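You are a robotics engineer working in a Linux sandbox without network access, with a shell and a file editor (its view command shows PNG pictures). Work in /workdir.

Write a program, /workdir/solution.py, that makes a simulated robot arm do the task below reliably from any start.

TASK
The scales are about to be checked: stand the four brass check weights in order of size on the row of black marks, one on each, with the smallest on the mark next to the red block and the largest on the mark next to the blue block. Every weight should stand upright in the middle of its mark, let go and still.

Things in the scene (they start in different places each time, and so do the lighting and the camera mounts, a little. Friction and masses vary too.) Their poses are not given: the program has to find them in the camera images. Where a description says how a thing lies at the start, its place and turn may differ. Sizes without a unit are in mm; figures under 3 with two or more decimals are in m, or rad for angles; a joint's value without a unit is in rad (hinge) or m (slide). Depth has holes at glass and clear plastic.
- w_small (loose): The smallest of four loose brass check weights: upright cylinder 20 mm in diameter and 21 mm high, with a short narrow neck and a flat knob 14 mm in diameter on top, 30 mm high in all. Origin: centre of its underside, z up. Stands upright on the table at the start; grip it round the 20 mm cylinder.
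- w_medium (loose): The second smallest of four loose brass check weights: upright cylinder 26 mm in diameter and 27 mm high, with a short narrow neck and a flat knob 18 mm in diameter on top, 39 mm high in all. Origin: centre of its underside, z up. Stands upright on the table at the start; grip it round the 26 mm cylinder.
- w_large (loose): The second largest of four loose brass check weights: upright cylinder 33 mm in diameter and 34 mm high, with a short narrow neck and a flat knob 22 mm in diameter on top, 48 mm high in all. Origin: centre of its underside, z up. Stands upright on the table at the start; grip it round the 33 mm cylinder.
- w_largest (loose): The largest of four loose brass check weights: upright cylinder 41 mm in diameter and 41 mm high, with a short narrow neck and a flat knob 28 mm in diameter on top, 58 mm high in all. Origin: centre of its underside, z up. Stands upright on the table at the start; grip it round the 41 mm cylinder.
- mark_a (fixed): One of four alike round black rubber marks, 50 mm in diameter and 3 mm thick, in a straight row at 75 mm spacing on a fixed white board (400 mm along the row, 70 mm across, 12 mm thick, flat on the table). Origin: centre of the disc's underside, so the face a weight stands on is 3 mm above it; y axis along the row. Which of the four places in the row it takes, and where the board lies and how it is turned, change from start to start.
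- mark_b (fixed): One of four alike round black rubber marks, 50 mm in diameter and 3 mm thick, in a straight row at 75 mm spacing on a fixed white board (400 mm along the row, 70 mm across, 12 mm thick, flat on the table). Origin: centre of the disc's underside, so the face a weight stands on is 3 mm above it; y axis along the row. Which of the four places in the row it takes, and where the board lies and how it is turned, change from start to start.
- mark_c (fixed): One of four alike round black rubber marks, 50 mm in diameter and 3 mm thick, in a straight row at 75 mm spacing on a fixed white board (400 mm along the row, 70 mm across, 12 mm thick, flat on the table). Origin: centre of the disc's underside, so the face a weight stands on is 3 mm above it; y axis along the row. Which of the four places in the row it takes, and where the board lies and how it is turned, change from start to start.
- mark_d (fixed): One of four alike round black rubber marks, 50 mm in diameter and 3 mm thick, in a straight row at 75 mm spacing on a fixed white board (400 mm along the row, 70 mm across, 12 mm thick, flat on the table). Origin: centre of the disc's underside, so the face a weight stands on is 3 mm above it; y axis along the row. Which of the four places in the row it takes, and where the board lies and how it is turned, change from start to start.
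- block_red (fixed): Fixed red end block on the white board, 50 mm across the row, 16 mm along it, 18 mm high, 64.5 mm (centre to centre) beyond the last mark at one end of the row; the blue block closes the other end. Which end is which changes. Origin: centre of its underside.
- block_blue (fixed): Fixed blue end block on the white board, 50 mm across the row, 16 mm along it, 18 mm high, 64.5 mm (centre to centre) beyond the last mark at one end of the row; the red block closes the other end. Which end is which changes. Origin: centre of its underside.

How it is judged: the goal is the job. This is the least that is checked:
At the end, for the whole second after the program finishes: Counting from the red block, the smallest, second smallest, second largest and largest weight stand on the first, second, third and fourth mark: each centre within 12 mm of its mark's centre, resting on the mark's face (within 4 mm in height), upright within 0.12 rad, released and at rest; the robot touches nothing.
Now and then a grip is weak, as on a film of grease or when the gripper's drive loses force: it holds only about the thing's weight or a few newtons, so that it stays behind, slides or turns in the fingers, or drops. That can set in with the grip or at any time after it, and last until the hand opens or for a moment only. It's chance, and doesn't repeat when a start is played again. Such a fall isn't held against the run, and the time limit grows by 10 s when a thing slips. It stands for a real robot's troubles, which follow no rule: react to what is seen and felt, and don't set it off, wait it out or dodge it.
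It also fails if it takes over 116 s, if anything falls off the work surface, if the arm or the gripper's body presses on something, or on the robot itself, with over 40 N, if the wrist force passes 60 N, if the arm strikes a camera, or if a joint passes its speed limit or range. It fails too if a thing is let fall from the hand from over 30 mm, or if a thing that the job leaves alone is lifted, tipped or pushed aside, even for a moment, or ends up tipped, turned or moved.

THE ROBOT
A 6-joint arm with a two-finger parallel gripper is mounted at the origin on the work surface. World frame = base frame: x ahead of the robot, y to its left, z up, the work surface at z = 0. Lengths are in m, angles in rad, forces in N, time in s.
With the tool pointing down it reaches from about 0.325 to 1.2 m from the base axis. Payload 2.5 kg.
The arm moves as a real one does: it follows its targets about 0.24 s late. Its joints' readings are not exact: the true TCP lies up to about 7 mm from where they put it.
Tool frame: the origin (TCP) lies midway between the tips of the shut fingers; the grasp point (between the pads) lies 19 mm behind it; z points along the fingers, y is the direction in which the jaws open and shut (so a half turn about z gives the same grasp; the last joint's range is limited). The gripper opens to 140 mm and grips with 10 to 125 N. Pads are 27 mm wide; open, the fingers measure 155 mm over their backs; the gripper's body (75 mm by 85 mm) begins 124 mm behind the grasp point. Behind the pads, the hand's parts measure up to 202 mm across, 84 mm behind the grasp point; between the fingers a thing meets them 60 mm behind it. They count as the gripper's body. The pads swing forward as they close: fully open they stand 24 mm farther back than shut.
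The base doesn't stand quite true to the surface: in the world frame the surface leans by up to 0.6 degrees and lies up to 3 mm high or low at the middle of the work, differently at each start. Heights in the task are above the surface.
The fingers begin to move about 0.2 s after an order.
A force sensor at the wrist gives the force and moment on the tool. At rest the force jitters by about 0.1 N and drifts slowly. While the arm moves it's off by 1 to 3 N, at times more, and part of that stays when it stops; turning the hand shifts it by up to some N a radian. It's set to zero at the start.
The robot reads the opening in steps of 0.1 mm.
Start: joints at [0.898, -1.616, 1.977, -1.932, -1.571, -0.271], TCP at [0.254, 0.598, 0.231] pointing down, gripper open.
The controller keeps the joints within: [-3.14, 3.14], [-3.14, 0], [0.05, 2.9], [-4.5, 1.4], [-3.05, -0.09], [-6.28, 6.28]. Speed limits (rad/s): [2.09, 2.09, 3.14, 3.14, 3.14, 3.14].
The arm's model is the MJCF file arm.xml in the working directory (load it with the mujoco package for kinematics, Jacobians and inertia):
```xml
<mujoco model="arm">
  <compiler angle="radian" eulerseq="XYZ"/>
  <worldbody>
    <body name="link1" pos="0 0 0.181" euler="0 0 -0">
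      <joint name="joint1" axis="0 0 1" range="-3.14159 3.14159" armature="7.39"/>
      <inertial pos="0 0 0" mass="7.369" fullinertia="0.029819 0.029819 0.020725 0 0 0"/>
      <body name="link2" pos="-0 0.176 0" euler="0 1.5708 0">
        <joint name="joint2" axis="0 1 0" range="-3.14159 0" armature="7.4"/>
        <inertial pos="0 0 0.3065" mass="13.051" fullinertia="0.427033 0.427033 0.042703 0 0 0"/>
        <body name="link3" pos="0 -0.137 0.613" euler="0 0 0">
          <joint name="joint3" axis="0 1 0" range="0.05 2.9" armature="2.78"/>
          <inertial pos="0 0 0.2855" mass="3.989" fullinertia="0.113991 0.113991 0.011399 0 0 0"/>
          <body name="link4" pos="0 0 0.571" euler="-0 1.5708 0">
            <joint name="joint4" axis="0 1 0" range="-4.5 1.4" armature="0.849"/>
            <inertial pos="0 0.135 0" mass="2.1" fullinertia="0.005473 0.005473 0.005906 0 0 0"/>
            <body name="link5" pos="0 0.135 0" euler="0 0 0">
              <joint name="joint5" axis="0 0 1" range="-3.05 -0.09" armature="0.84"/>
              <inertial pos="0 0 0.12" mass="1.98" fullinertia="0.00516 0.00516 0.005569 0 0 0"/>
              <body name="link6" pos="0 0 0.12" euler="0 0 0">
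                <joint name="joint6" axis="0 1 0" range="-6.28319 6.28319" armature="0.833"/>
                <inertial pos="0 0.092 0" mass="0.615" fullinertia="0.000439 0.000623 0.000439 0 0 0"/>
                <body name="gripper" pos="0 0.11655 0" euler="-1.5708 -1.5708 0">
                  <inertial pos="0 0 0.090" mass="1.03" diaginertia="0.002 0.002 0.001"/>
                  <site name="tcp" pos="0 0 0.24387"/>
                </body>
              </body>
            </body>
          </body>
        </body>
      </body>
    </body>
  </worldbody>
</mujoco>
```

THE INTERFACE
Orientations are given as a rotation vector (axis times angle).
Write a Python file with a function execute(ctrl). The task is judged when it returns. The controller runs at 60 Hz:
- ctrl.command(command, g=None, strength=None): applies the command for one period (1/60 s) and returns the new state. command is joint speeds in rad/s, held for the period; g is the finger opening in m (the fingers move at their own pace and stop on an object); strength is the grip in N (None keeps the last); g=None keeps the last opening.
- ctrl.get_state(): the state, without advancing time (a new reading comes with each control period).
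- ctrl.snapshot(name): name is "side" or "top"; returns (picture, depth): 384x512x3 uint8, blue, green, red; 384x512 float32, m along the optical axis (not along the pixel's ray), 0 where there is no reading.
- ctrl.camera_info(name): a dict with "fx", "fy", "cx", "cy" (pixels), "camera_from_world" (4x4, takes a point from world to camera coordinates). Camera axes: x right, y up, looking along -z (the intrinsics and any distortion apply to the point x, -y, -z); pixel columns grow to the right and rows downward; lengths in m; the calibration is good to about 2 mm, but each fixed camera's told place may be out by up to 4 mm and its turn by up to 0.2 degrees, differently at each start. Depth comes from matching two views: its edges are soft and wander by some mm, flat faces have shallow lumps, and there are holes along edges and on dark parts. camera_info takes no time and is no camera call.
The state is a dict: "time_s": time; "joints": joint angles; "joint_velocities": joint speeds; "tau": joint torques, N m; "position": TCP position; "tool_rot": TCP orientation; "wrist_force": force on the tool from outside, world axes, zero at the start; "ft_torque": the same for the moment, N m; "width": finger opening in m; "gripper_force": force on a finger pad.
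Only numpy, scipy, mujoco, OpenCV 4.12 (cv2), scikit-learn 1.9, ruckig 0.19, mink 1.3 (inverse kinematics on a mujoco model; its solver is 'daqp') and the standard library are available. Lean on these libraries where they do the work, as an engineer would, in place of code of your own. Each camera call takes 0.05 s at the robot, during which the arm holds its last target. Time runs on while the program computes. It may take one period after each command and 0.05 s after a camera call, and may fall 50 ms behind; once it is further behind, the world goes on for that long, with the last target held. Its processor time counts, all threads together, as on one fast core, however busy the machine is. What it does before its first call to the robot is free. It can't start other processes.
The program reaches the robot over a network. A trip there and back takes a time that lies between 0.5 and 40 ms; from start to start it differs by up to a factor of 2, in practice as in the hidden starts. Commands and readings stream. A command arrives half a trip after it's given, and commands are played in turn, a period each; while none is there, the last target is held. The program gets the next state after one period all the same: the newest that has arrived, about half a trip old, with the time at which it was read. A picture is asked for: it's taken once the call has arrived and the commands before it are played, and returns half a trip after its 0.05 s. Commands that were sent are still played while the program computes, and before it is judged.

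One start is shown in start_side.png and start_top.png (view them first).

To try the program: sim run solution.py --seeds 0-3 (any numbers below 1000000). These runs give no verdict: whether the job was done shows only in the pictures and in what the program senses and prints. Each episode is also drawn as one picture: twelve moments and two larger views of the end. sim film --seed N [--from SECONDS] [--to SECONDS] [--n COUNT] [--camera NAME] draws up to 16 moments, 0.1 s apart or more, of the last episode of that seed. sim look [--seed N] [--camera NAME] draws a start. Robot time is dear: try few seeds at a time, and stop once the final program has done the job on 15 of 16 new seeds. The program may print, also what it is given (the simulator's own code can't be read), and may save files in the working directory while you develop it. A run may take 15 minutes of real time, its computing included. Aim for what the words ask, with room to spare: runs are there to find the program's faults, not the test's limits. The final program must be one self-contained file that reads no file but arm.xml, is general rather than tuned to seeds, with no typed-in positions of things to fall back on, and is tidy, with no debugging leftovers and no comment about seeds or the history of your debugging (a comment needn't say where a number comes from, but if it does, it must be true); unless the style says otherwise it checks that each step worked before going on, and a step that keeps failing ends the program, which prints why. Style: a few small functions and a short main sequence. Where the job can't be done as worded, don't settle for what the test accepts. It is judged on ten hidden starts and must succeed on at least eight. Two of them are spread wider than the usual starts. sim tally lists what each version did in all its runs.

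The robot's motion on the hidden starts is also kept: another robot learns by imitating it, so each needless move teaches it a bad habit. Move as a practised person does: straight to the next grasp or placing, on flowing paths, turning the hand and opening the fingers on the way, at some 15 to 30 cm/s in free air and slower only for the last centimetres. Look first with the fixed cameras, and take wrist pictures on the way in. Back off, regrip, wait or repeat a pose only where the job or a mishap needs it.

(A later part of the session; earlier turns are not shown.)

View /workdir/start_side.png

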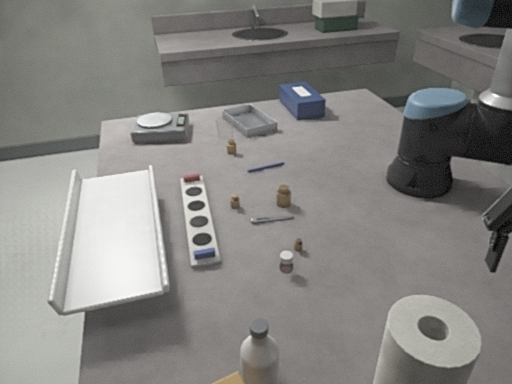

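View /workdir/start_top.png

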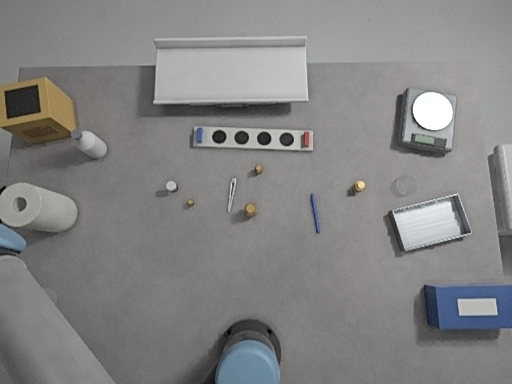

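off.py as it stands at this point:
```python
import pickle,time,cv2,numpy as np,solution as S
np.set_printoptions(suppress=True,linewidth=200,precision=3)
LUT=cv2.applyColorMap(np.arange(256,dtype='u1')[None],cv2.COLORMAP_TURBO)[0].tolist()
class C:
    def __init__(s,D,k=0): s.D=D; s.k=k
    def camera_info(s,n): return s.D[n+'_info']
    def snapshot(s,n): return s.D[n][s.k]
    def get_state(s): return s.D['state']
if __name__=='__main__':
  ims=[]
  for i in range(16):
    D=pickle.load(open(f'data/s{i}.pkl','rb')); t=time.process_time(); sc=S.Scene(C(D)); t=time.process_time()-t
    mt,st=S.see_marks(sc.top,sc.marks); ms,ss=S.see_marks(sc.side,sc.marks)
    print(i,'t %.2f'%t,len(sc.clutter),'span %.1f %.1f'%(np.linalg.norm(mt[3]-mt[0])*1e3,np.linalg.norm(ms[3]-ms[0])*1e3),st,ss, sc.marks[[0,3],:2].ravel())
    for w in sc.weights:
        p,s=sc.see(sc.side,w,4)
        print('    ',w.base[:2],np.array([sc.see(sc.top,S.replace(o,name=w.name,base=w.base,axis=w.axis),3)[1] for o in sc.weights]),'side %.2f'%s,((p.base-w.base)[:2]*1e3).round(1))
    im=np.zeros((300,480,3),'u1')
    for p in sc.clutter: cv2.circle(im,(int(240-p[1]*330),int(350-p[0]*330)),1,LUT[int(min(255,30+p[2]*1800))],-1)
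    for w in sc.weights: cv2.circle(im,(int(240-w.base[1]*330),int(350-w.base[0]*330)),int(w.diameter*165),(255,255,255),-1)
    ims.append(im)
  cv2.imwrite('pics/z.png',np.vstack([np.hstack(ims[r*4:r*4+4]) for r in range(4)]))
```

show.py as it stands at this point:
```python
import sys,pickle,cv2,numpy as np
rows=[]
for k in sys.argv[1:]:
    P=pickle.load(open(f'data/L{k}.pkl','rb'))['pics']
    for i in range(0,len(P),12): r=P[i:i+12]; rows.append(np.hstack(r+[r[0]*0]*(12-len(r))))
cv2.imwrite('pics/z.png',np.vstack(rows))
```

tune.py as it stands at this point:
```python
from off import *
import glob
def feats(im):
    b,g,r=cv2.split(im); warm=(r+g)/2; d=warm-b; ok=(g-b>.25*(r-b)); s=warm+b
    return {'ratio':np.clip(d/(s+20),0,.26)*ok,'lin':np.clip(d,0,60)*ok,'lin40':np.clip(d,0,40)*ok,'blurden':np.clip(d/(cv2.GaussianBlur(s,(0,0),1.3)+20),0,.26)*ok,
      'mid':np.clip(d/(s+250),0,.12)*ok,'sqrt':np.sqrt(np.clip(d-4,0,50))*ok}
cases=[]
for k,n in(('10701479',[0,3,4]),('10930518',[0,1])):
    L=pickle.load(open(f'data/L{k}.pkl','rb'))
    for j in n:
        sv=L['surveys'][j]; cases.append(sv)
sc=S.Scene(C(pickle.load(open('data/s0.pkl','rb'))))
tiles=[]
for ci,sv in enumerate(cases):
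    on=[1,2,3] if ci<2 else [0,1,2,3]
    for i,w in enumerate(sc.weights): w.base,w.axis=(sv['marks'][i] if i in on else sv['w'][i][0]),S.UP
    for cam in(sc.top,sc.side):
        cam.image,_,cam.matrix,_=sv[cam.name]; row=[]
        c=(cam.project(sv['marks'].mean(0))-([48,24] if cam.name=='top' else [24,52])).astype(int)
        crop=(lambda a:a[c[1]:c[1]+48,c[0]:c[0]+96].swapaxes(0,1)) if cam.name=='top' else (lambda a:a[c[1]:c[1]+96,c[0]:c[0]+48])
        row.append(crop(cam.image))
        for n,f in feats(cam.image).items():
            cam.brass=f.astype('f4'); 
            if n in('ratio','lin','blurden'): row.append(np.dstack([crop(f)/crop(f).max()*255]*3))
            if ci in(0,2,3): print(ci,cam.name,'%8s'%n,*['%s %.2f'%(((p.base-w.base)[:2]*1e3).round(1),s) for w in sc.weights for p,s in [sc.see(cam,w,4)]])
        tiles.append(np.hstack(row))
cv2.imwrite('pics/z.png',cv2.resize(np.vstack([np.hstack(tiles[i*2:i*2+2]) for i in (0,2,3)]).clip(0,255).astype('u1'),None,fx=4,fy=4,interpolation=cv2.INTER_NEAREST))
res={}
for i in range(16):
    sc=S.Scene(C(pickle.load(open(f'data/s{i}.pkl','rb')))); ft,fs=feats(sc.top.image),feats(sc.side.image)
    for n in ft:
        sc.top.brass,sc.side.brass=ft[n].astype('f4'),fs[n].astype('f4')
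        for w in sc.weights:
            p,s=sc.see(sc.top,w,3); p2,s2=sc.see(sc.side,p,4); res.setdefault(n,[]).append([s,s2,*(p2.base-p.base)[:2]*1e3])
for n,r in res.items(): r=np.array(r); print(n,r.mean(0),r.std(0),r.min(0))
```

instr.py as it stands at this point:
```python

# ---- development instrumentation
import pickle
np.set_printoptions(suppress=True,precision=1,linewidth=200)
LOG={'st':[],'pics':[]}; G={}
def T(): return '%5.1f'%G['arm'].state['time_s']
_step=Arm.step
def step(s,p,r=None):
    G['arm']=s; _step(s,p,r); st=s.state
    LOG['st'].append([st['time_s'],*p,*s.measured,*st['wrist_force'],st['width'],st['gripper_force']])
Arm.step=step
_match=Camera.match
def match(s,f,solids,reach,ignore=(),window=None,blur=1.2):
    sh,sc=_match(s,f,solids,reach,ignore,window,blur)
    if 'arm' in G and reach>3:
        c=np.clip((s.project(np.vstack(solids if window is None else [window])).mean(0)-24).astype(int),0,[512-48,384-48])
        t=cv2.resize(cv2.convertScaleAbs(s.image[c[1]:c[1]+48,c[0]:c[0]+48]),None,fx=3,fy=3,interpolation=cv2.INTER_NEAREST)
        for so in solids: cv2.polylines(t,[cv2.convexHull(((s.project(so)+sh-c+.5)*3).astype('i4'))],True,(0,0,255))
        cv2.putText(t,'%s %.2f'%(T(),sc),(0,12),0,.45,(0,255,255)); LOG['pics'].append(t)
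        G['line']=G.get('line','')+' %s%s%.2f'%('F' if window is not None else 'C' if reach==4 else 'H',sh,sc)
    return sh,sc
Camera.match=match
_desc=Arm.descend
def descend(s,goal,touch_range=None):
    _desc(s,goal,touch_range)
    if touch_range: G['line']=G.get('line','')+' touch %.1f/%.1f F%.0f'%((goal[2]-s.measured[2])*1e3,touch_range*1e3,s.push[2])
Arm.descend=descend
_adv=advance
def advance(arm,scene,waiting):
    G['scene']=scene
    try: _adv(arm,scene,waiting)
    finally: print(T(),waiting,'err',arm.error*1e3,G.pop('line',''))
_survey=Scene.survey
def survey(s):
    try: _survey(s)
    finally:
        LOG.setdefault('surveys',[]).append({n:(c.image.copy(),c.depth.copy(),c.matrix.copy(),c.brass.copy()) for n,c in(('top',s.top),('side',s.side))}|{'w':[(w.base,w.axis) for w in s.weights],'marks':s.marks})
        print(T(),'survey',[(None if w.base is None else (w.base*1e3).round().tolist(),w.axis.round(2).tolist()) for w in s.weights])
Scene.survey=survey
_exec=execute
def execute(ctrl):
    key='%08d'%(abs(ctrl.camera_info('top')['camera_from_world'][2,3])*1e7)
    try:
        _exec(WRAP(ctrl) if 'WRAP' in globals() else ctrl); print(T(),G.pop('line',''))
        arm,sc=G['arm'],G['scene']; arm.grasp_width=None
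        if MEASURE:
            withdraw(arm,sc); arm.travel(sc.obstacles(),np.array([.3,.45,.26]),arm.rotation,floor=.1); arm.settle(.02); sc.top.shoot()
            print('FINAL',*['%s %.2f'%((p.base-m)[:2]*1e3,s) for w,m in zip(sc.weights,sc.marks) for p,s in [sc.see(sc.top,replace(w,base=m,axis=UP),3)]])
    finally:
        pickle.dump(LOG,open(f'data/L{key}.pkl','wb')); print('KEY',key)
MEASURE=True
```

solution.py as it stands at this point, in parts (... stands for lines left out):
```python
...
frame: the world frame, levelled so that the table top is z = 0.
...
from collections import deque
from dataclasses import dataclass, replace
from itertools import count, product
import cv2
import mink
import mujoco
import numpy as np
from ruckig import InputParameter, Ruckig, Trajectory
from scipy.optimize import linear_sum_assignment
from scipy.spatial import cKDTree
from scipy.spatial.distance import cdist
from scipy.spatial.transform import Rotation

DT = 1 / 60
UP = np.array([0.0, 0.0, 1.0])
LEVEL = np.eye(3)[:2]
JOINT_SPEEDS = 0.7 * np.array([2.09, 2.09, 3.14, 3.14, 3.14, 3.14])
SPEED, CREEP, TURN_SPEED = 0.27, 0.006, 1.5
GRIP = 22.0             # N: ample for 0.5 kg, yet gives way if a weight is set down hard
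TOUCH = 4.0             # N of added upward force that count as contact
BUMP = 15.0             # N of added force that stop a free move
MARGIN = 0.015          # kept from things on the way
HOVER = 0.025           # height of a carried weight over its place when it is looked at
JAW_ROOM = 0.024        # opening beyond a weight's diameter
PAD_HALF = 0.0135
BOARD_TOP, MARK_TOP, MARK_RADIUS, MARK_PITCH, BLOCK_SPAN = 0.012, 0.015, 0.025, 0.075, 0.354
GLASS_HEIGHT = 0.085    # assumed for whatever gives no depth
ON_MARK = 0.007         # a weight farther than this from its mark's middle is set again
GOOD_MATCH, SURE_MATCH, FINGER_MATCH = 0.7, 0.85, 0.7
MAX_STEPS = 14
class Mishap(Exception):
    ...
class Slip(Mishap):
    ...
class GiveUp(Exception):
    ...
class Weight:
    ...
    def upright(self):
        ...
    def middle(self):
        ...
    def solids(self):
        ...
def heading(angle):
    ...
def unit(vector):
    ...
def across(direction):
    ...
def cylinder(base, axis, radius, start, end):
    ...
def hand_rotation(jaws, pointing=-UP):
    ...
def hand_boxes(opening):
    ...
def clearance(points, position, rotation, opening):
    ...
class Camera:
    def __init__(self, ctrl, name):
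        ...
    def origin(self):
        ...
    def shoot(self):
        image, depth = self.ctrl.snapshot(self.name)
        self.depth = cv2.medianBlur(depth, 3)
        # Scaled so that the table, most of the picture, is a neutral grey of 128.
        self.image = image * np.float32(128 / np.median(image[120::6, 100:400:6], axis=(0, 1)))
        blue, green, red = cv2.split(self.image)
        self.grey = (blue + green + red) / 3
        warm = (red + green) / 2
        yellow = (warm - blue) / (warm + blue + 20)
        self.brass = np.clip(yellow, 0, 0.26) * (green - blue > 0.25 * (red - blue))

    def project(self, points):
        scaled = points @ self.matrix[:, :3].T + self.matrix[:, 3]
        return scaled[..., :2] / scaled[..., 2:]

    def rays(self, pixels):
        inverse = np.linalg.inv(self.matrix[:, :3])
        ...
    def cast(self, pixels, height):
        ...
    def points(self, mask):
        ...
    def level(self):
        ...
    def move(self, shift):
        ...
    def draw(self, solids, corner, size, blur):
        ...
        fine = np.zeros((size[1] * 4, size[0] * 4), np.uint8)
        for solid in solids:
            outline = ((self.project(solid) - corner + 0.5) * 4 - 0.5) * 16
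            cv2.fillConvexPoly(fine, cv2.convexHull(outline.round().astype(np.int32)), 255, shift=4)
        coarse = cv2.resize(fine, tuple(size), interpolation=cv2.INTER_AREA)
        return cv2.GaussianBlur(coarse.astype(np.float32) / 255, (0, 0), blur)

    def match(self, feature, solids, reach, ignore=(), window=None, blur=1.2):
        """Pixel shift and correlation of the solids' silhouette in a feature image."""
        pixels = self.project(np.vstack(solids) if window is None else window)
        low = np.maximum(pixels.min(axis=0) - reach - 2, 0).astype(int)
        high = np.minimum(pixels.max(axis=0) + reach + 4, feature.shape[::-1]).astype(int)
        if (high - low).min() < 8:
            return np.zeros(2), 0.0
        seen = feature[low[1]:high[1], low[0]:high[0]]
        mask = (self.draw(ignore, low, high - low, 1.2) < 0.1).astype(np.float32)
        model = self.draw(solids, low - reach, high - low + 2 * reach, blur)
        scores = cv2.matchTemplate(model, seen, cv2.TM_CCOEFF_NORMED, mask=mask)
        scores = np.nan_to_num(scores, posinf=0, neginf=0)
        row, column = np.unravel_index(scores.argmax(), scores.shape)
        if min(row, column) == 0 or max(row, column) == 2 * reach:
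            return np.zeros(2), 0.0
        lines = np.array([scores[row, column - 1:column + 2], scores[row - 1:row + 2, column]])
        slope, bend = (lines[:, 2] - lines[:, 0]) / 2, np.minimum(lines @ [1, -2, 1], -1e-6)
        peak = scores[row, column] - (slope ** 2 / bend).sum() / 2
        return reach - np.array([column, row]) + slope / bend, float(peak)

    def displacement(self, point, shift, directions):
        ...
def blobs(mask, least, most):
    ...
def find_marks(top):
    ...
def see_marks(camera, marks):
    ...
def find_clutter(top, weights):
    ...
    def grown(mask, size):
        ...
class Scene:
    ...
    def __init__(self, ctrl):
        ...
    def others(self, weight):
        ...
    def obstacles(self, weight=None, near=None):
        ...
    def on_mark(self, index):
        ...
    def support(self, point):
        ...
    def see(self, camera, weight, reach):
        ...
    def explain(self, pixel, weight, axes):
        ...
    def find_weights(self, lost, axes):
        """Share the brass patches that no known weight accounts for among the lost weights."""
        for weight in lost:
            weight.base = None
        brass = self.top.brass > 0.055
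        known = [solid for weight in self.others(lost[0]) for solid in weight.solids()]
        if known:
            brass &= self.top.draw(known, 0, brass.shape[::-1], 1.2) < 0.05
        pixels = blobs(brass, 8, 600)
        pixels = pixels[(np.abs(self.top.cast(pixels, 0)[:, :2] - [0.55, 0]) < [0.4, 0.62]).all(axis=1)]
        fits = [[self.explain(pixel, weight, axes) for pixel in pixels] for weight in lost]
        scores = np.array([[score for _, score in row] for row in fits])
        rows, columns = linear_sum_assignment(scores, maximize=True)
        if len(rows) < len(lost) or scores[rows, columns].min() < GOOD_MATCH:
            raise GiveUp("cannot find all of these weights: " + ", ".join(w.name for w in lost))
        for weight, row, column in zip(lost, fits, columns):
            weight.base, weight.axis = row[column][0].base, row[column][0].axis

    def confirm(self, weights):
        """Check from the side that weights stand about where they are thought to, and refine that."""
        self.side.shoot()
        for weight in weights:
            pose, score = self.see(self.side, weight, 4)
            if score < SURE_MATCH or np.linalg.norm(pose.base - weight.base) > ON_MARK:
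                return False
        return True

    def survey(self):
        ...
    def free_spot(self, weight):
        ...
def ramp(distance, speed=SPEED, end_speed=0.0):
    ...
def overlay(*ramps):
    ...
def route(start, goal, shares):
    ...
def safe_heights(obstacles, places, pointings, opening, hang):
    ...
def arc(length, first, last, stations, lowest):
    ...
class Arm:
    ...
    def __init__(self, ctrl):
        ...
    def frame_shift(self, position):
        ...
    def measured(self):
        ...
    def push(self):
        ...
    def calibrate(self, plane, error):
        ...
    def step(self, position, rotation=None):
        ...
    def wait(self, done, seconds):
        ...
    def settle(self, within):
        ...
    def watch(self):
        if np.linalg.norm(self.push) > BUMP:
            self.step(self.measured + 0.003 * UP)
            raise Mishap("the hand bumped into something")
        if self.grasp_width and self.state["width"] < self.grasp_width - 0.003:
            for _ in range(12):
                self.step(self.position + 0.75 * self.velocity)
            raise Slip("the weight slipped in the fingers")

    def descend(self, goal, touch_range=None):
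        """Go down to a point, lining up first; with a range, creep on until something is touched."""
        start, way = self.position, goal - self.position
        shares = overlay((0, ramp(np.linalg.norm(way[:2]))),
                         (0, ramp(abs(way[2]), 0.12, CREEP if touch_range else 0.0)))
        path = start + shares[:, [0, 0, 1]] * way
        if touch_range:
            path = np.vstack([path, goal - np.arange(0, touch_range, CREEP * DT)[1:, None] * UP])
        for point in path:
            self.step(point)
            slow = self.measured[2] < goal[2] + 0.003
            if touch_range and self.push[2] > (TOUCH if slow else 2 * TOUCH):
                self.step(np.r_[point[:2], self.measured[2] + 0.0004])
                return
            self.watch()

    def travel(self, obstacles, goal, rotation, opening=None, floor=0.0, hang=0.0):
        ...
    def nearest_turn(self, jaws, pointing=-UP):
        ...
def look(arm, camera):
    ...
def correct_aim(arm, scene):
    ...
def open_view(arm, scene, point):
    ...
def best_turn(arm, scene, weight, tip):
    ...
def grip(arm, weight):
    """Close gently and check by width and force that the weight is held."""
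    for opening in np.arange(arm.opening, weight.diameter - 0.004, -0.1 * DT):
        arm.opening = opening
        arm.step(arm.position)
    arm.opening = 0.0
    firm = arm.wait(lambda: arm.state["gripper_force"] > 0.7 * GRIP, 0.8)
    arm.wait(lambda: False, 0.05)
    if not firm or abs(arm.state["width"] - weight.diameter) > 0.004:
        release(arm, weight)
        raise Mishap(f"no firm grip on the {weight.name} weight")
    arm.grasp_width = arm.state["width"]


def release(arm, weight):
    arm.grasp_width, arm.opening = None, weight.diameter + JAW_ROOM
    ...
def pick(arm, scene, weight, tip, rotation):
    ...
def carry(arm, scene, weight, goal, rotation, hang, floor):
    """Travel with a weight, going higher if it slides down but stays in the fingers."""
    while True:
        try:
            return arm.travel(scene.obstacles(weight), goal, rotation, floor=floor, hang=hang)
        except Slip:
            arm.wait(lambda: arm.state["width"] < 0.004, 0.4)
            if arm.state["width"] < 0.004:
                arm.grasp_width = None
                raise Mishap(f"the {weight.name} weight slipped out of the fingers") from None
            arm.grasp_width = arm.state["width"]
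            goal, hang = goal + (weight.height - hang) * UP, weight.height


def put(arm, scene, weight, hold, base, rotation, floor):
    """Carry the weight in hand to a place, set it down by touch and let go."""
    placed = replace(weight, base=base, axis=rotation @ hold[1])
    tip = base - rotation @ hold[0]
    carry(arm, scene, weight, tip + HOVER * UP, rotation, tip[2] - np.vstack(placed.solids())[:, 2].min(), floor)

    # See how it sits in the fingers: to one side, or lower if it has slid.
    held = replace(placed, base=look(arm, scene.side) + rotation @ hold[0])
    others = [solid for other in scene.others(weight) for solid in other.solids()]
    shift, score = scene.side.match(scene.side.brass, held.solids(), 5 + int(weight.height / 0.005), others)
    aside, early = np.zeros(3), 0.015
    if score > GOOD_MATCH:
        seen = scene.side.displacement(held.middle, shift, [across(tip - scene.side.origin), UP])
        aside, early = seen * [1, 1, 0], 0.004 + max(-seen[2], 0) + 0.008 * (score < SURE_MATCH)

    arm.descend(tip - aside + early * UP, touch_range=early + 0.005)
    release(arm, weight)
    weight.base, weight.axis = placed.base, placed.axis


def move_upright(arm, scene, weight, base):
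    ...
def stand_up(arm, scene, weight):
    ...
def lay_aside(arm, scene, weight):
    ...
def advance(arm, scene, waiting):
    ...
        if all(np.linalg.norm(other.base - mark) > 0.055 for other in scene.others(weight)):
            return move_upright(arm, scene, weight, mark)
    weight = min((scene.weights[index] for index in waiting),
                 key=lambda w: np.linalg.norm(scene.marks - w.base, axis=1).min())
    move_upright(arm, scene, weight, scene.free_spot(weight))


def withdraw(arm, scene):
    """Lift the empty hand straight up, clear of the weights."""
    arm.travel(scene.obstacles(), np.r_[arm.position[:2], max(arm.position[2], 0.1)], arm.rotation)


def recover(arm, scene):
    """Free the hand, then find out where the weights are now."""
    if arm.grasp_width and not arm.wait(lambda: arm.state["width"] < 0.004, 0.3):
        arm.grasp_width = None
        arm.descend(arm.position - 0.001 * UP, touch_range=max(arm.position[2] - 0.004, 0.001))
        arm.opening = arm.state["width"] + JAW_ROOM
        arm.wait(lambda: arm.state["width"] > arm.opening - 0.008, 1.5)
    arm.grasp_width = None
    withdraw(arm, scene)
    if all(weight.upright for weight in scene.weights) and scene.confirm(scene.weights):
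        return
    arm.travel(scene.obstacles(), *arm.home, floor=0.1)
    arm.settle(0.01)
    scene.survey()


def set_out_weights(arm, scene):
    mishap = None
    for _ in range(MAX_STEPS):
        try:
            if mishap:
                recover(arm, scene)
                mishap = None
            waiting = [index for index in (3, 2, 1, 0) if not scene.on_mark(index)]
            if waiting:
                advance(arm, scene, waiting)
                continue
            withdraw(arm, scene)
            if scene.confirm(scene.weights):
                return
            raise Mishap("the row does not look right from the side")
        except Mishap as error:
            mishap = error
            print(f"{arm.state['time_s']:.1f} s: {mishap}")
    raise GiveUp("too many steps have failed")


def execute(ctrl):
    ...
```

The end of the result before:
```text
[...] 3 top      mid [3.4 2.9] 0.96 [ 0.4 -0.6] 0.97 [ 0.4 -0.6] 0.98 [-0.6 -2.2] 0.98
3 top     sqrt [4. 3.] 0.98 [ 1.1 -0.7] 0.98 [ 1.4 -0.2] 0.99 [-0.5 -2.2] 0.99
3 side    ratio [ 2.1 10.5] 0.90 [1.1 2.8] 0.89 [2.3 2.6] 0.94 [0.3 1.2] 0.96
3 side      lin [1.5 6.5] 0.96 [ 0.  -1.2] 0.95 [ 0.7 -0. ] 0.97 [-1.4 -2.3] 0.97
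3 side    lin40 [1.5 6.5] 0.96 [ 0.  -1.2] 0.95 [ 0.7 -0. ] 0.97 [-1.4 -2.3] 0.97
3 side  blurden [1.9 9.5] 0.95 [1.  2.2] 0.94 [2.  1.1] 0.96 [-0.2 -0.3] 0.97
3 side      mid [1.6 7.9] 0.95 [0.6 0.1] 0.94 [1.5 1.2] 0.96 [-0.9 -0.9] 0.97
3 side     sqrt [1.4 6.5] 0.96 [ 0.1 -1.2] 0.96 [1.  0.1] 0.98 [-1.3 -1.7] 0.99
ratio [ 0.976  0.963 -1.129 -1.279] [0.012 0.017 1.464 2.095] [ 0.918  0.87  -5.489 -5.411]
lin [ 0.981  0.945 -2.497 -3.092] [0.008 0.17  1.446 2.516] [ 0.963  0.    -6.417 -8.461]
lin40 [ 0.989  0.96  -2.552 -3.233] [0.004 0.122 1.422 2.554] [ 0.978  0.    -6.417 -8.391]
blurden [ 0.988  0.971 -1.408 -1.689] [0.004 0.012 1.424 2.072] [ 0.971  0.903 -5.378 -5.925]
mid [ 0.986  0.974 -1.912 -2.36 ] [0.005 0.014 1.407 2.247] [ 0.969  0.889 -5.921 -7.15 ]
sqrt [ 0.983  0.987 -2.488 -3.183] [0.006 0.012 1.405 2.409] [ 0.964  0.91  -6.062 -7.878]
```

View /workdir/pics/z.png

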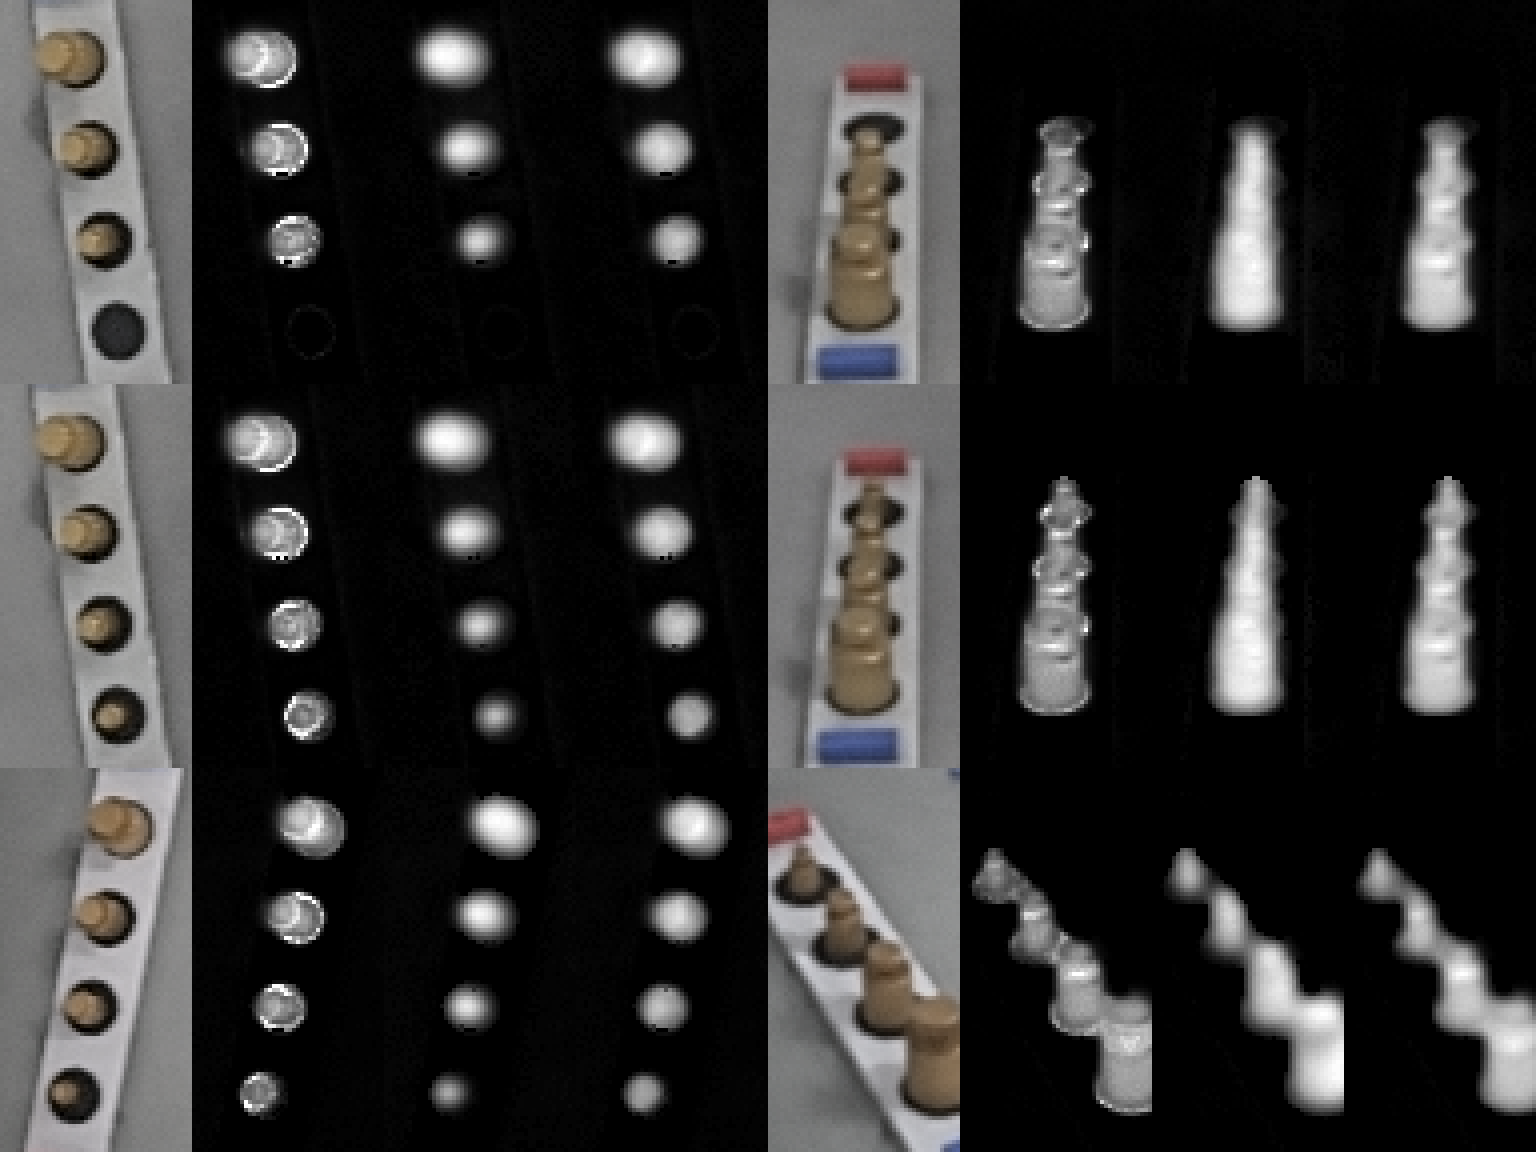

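```bash
cd /workdir; python - <<'E'
s=open('tune.py').read()
a=s.index("    return {'ratio'"); b=s.index("cases=[]")
s=s[:a]+'''    e=g-b; B=lambda x,k:cv2.GaussianBlur(x,(0,0),k)
    return {'blurden':np.clip(d/(B(s,1.3)+20),0,.26)*ok,'lin':np.clip(e,0,30),'ratio':np.clip(e/(B(s,1.6)+20),0,.2),'gb100':np.clip(e/(B(s,1.6)+100),0,.12),'gb100c':np.clip(e/(B(s,1.6)+100),0,.08)}
import sys
S.Camera.match.__defaults__=((),None,float(sys.argv[1]))
'''+s[b:]
open('tune.py','w').write(s)
E
export OMP_NUM_THREADS=1 OPENBLAS_NUM_THREADS=1; timeout 600 python tune.py 1.5 | tail -25;  timeout 600 python tune.py 1.9 | tail -5
```

```text
2 top  blurden [-0.5  0.8] 0.93 [-1.7  0.6] 0.98 [-2.1  1.1] 0.99 [-0.5  0.3] 0.99
2 top      lin [2.2 0.9] 0.99 [2.6 0.4] 0.99 [1.3 2.1] 0.99 [1.1 1.3] 0.99
2 top    ratio [-0.2  0.8] 0.96 [-1.2  0.5] 0.98 [-1.6  1.1] 0.99 [-0.3  0.4] 0.99
2 top    gb100 [0.8 1. ] 0.97 [0.1 0.6] 0.99 [-0.7  1.5] 0.99 [0.1 0.6] 0.99
2 top   gb100c [0.7 1. ] 0.97 [0.  0.6] 0.98 [-0.7  1.5] 0.99 [-0.   0.6] 0.99
2 side  blurden [ 1.  10.8] 0.95 [-0.5 -0.8] 0.95 [-0.5  0.1] 0.96 [-0.3  1.9] 0.98
2 side      lin [0.8 5.5] 0.97 [-0.4 -1.8] 0.98 [-0.2  2.3] 0.98 [-0.8  0.8] 0.99
2 side    ratio [ 1.  10.2] 0.96 [-0.4 -0.4] 0.96 [-0.2  1.7] 0.96 [-0.4  1.7] 0.98
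2 side    gb100 [0.9 8.6] 0.97 [-0.4 -0.9] 0.97 [-0.2  2. ] 0.97 [-0.5  1.4] 0.99
2 side   gb100c [0.9 8.6] 0.97 [-0.5 -1.6] 0.97 [-0.6 -0.4] 0.97 [-0.4  1.9] 0.99
3 top  blurden [1.6 2.5] 0.97 [-1.  -0.7] 0.98 [-0.4 -1. ] 0.99 [-0.3 -2.2] 0.97
3 top      lin [3.9 3. ] 0.99 [ 1.2 -0.6] 0.99 [ 1.6 -0.3] 0.98 [-0.2 -1.9] 0.98
3 top    ratio [1.6 2.5] 0.98 [-0.8 -0.7] 0.98 [-0.2 -1. ] 0.99 [-0.1 -2.2] 0.97
3 top    gb100 [2.5 2.6] 0.99 [-0.1 -0.7] 0.99 [ 0.3 -0.8] 0.98 [-0.1 -2.1] 0.97
3 top   gb100c [2.5 2.6] 0.99 [-0.2 -0.7] 0.99 [ 0.3 -0.8] 0.99 [-0.1 -2.1] 0.99
3 side  blurden [1.9 9.5] 0.95 [1.  2.1] 0.94 [2.  1.1] 0.96 [-0.3 -0.4] 0.97
3 side      lin [1.5 6.5] 0.96 [ 0.  -1.2] 0.95 [0.7 0.1] 0.97 [-1.5 -2.4] 0.97
3 side    ratio [1.9 9.5] 0.96 [0.9 2.1] 0.94 [1.9 1.1] 0.96 [-0.4 -0.6] 0.97
3 side    gb100 [1.7 8.6] 0.96 [0.9 1. ] 0.95 [1.5 0.4] 0.96 [-0.7 -1.1] 0.97
3 side   gb100c [1.7 8.6] 0.96 [0.9 1. ] 0.95 [1.5 0.4] 0.96 [-0.7 -1.1] 0.98
blurden [ 0.992  0.975 -1.374 -1.585] [0.004 0.011 1.434 2.129] [ 0.977  0.914 -5.369 -5.898]
lin [ 0.991  0.948 -2.622 -3.193] [0.004 0.171 1.47  2.771] [ 0.98   0.    -7.056 -8.765]
ratio [ 0.991  0.975 -1.582 -1.79 ] [0.004 0.008 1.415 2.336] [ 0.981  0.942 -5.677 -6.486]
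gb100 [ 0.991  0.977 -1.888 -2.19 ] [0.004 0.007 1.426 2.431] [ 0.981  0.943 -6.005 -7.344]
gb100c [ 0.994  0.98  -1.883 -2.189] [0.003 0.008 1.426 2.424] [ 0.983  0.943 -5.988 -7.308]
blurden [ 0.991  0.975 -1.362 -1.509] [0.004 0.01  1.434 2.203] [ 0.978  0.92  -5.333 -5.858]
lin [ 0.99   0.948 -2.682 -3.288] [0.003 0.171 1.502 2.881] [ 0.978  0.    -7.174 -9.076]
ratio [ 0.99   0.975 -1.572 -1.712] [0.004 0.008 1.423 2.42 ] [ 0.978  0.947 -5.647 -6.695]
gb100 [ 0.99   0.977 -1.896 -2.167] [0.004 0.007 1.436 2.508] [ 0.979  0.949 -5.958 -7.671]
gb100c [ 0.991  0.98  -1.896 -2.155] [0.003 0.008 1.412 2.499] [ 0.98   0.949 -5.982 -7.559]
```

```bash
cd /workdir; python - <<'E'
s=open('solution.py').read()
a=s.index("        warm = (red + green)"); b=s.index("    def project")
s=s[:a]+'''        # The picture's colour is softer than its brightness, so the brightness is softened to match.
        self.brass = np.clip((green - blue) / (cv2.GaussianBlur(self.grey, (0, 0), 1.6) + 20), 0, 0.22)

'''+s[b:]
s=s.replace("blur=1.2):","blur=1.6):").replace("high - low, 1.2) < 0.1","high - low, 1.6) < 0.08").replace("brass.shape[::-1], 1.2) < 0.05","brass.shape[::-1], 1.6) < 0.05").replace("self.top.brass > 0.055","self.top.brass > 0.07")
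s=s.replace('''            if score < SURE_MATCH or np.linalg.norm(pose.base - weight.base) > ON_MARK:
                return False''','''            # Along its line of sight the side camera is only good to about a centimetre.
            offset, sideways = pose.base - weight.base, across(weight.base - self.side.origin)
            if score < SURE_MATCH or abs(offset @ sideways) > 0.006 or np.linalg.norm(offset) > 0.014:
                return False''').replace(", and refine that","").replace("self.see(self.side, weight, 4)","self.see(self.side, weight, 5)")
s=s.replace("0.004 + max(-seen[2], 0) + 0.008 * (score < SURE_MATCH)","max(0.0035, 0.001 - seen[2]) + 0.008 * (score < SURE_MATCH)")
s=s.replace("0.27, 0.006, 1.5","0.27, 0.008, 1.5")
s=s.replace("        if np.linalg.norm(self.push) > BUMP:","        if np.linalg.norm(self.forces[-1]) > np.linalg.norm(np.median(self.forces, axis=0)) + BUMP:")
s=s.replace('''    arm.grasp_width = arm.state["width"]


def release''','''    arm.grasp_width = arm.state["width"]
    arm.forces.clear()


def release''')
s=s.replace("                self.step(np.r_[point[:2], self.measured[2] + 0.0004])\n","                self.step(np.r_[point[:2], self.measured[2] + 0.0004])\n                self.forces.clear()\n")
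s=s.replace('''            self.step(self.measured + 0.003 * UP)
''','''            self.step(self.measured + 0.003 * UP)
            self.wait(lambda: False, 0.35)
''')
s=s.replace('''            if mishap:
                recover(arm, scene)
                mishap = None
''','''            surveyed = mishap and recover(arm, scene)
            mishap = None
''').replace('''            withdraw(arm, scene)
            if scene.confirm(scene.weights):''','''            withdraw(arm, scene)
            if surveyed or scene.confirm(scene.weights):''').replace('''        return
    arm.travel(scene.obstacles(), *arm.home''','''        return False
    arm.travel(scene.obstacles(), *arm.home''').replace("    scene.survey()\n","    scene.survey()\n    return True\n")
open('solution.py','w').write(s)
s=open('instr.py').read()
s=s.replace("blur=1.2","blur=1.6").replace("reach==4","reach==5").replace("G['line']=G.get('line','')+' touch %.1f/%.1f F%.0f'%((goal[2]-s.measured[2])*1e3,touch_range*1e3,s.push[2])","G['line']=G.get('line','')+' touch %.1f/%.1f'%((goal[2]-s.measured[2])*1e3,touch_range*1e3)")
s+='''
MAX_STEPS=7
_look=look
def look(arm,cam):
    b=arm.state; p=_look(arm,cam)
    LOG.setdefault('looks',[]).append(dict(tip=p,R=arm.rotation,err=arm.error,w=arm.state['width'],held=arm.grasp_width,im=cv2.convertScaleAbs(cam.image),M=cam.matrix.copy(),q=arm.state['joints'],target=arm.position,after=arm.measured))
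    return p
'''
open('instr.py','w').write(s)
E
export OMP_NUM_THREADS=1 OPENBLAS_NUM_THREADS=1; timeout 100 python off.py | awk '/^  /{print}' | tail -24 ;cat solution.py instr.py > dev.py; timeout 900 sim run dev.py --seeds 2-4 | tee out.txt; python show.py $(awk '/KEY/{print $2}' out.txt)
```

View /workdir/pics/z.png

```text
     [0.465 0.1  ] [0.996 0.962 0.862 0.722] side 0.98 [-2.1 -3.1]
     [0.37  0.237] [0.974 0.997 0.948 0.829] side 0.98 [-2.1 -4.7]
     [ 0.43  -0.072] [0.885 0.964 0.998 0.954] side 0.98 [-2.3 -1.8]
     [ 0.521 -0.403] [0.662 0.803 0.932 0.997] side 0.98 [-0.4  1.3]
     [ 0.425 -0.183] [0.991 0.959 0.86  0.722] side 0.98 [-3.6 -2.9]
     [0.378 0.188] [0.974 0.996 0.95  0.836] side 0.98 [-5.7 -3.1]
     [ 0.365 -0.41 ] [0.882 0.972 0.991 0.912] side 0.97 [-3.9 -5.1]
     [0.543 0.193] [0.73  0.859 0.965 0.995] side 0.98 [-2.9 -0.7]
     [0.423 0.35 ] [0.994 0.969 0.872 0.733] side 0.98 [-2.9 -2.6]
     [ 0.418 -0.135] [0.983 0.992 0.934 0.817] side 0.97 [ 0.3 -1.3]
     [0.48  0.175] [0.882 0.965 0.994 0.933] side 0.98 [-1.6 -3.9]
     [ 0.541 -0.376] [0.682 0.826 0.943 0.994] side 0.98 [ 2.8 -1.8]
     [0.435 0.211] [0.996 0.973 0.88  0.739] side 0.98 [-1.6 -3.2]
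     [0.389 0.338] [0.958 0.994 0.958 0.85 ] side 0.99 [-2.  -3.9]
     [ 0.454 -0.156] [0.898 0.973 0.995 0.935] side 0.95 [-0.4  3.7]
     [ 0.361 -0.276] [0.737 0.864 0.966 0.995] side 0.98 [-0.8  0.2]
     [0.462 0.033] [0.996 0.963 0.868 0.736] side 0.98 [-1.1 -1.3]
     [0.535 0.127] [0.973 0.996 0.947 0.833] side 0.98 [-1.7 -2. ]
     [ 0.479 -0.279] [0.832 0.942 0.996 0.954] side 0.98 [-1.8 -1.5]
     [0.43 0.37] [0.652 0.804 0.939 0.995] side 0.99 [-1.1 -2.6]
     [0.504 0.421] [0.993 0.944 0.837 0.697] side 0.98 [-0.3 -4.5]
     [ 0.389 -0.329] [0.965 0.997 0.955 0.841] side 0.98 [-1.6  1.1]
     [ 0.424 -0.16 ] [0.88  0.963 0.998 0.949] side 0.98 [-1.8  0.1]
     [0.434 0.224] [0.762 0.883 0.976 0.992] side 0.98 [-1.5 -3.5]
seed 2: ran (35.92 s, 1.03 s of it while the program computed)
  peaks (forces smoothed over 0.04 s; joint_speed as a share of its limit): {'wrist_N': 22.96, 'joint_speed': 0.25}
  printed:
      9.1 [3, 2, 1, 0] err [-1.4  2.4 -1.2]  F[1.1 1.2]0.92 H[-2.3  0.6]0.99 touch 3.5/8.5 C[0.1 0.8]0.96
     15.3 [2, 1, 0] err [ 5.9  2.6 -4.3]  F[-2.4  1.3]0.81 H[0.4 1. ]0.96 touch 4.6/9.3 C[0.2 0.8]0.99
     22.1 [1, 0] err [ 2.9  2.  -2.3]  F[ 1.1 -0.9]0.76 H[-0.4  0.7]0.98 touch 3.9/8.5 C[0.1 0.5]0.98
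     30.8 [0] err [ 9.5  1.2 -4.3]  F[-1.9  0.6]0.80 H[2.7 0.7]0.98 touch 5.2/9.2 C[0.1 1.4]0.98
    31.6 s: the row does not look right from the side
    All four weights stand on their marks.
     31.9  C[0.1 1.4]0.98 C[0.1 0.6]0.99 C[0.3 1.2]0.99 C[-1.   3.7]0.90 C[0.1 1.3]0.98 C[0.1 0.5]0.99 C[0.4 1.4]0.99 C[-0.6  2.3]0.92 C[0.2 1.6]0.98 C[0.1 0.6]0.99 C[0.4 1.1]0.99 C[-0.5  2.4]0.93
    FINAL [0.8 2.9] 0.98 [-0.2  0. ] 0.97 [-0.9  0.9] 0.98 [ 0.1 -0.1] 0.99
    KEY 10909954
seed 3: ran (39.75 s, 0.12 s of it while the program computed)
  peaks (forces smoothed over 0.04 s; joint_speed as a share of its limit): {'wrist_N': 40.02, 'joint_speed': 0.31}
  printed:
      8.4 [3, 2, 1, 0] err [0. 0. 0.]  F[ 0.2 -0.9]0.63 H[0.8 0.6]0.97 touch 3.1/8.5 C[0.  0.6]0.97
     15.3 [2, 1, 0] err [0. 0. 0.]  F[ 1.3 -1.1]0.59 H[0.9 1. ]0.97 touch 4.4/9.2 C[-0.2  0.7]0.98
     19.5 [1, 0] err [-0.3 -1.3  2.4]  F[-0.  -0.9]0.80
    19.5 s: the second smallest weight slipped out of the fingers
     25.6 [1, 0] err [-0.3 -1.3  2.5]  C[ 0.7 -0.4]0.98 C[-0.8 -0.5]0.97 C[-0.1  0.8]0.98 C[0.7 1.9]0.97 F[-0. -0.]0.77 H[ 0.9 -0.2]0.97 touch -0.1/8.5 C[-0.1 -0.5]0.98
     33.2 [0] err [-6.2  1.5  2.7]  F[3.4 0.4]0.80 H[-1.2  0.5]0.99 touch 4.3/8.5 C[-0.3  0.5]0.98
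    34.0 s: the row does not look right from the side
     37.0 survey [([622.0, 120.0, 15.0], [0.0, 0.0, 1.0]), ([623.0, 41.0, 15.0], [0.0, 0.0, 1.0]), ([626.0, -30.0, 15.0], [0.0, 0.0, 1.0]), ([629.0, -105.0, 15.0], [0.0, 0.0, 1.0])]
    All four weights stand on their marks.
     37.2  C[0. 1.]0.98 C[-0.1 -0.4]0.99 C[0. 0.]0.00 C[0.1 1. ]0.98 C[-0.2 -0.6]0.99 C[2.1 4.5]0.90
    FINAL [1.  1.5] 0.98 [-0.3 -3. ] 0.98 [-0.5  1.4] 0.99 [1. 1.] 0.99
    KEY 10987347
seed 4: ran (37.23 s, 1.23 s of it while the program computed)
  peaks (forces smoothed over 0.04 s; joint_speed as a share of its limit): {'wrist_N': 25.56, 'joint_speed': 0.43}
  printed:
     10.5 [3, 2, 1, 0] err [ 1.4  1.  -2.6]  F[-0.3  0.9]0.74 H[2.4 0.8]0.97 touch 3.1/8.8 C[ 0.3 -0.4]0.97
     17.8 [2, 1, 0] err [-4.4  3.5 -1.3]  F[ 3.2 -0.2]0.81 H[-0.5  0.5]0.98 touch 2.7/8.5 C[-0.2 -1.3]0.95
     25.9 [1, 0] err [-4.4  3.5 -1.3]  F[-2.1  0.7]0.69 H[-0.9  0.6]0.97 touch 3.3/8.5 C[0.1 1. ]0.95
     32.2 [0] err [-5.2  1.7  0.8]  F[ 0.1 -1.2]0.78 H[-0.9 -0.7]0.94 touch 3.1/8.5 C[-0.4  0.7]0.97
    All four weights stand on their marks.
     33.0  C[-0.4  0.5]0.98 C[0.1 1. ]0.97 C[0.1 1.3]0.97 C[0.4 0.2]0.98
    FINAL [ 1.8 -2. ] 0.98 [0.1 0.9] 0.99 [-0.2 -0.7] 0.99 [1.3 0.6] 0.99
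    KEY 10989399
seed 2 drawn, picture: /workdir/pics/film_23_2.png
seed 3 drawn, picture: /workdir/pics/film_23_3.png
seed 4 drawn, picture: /workdir/pics/film_23_4.png
3 run
```

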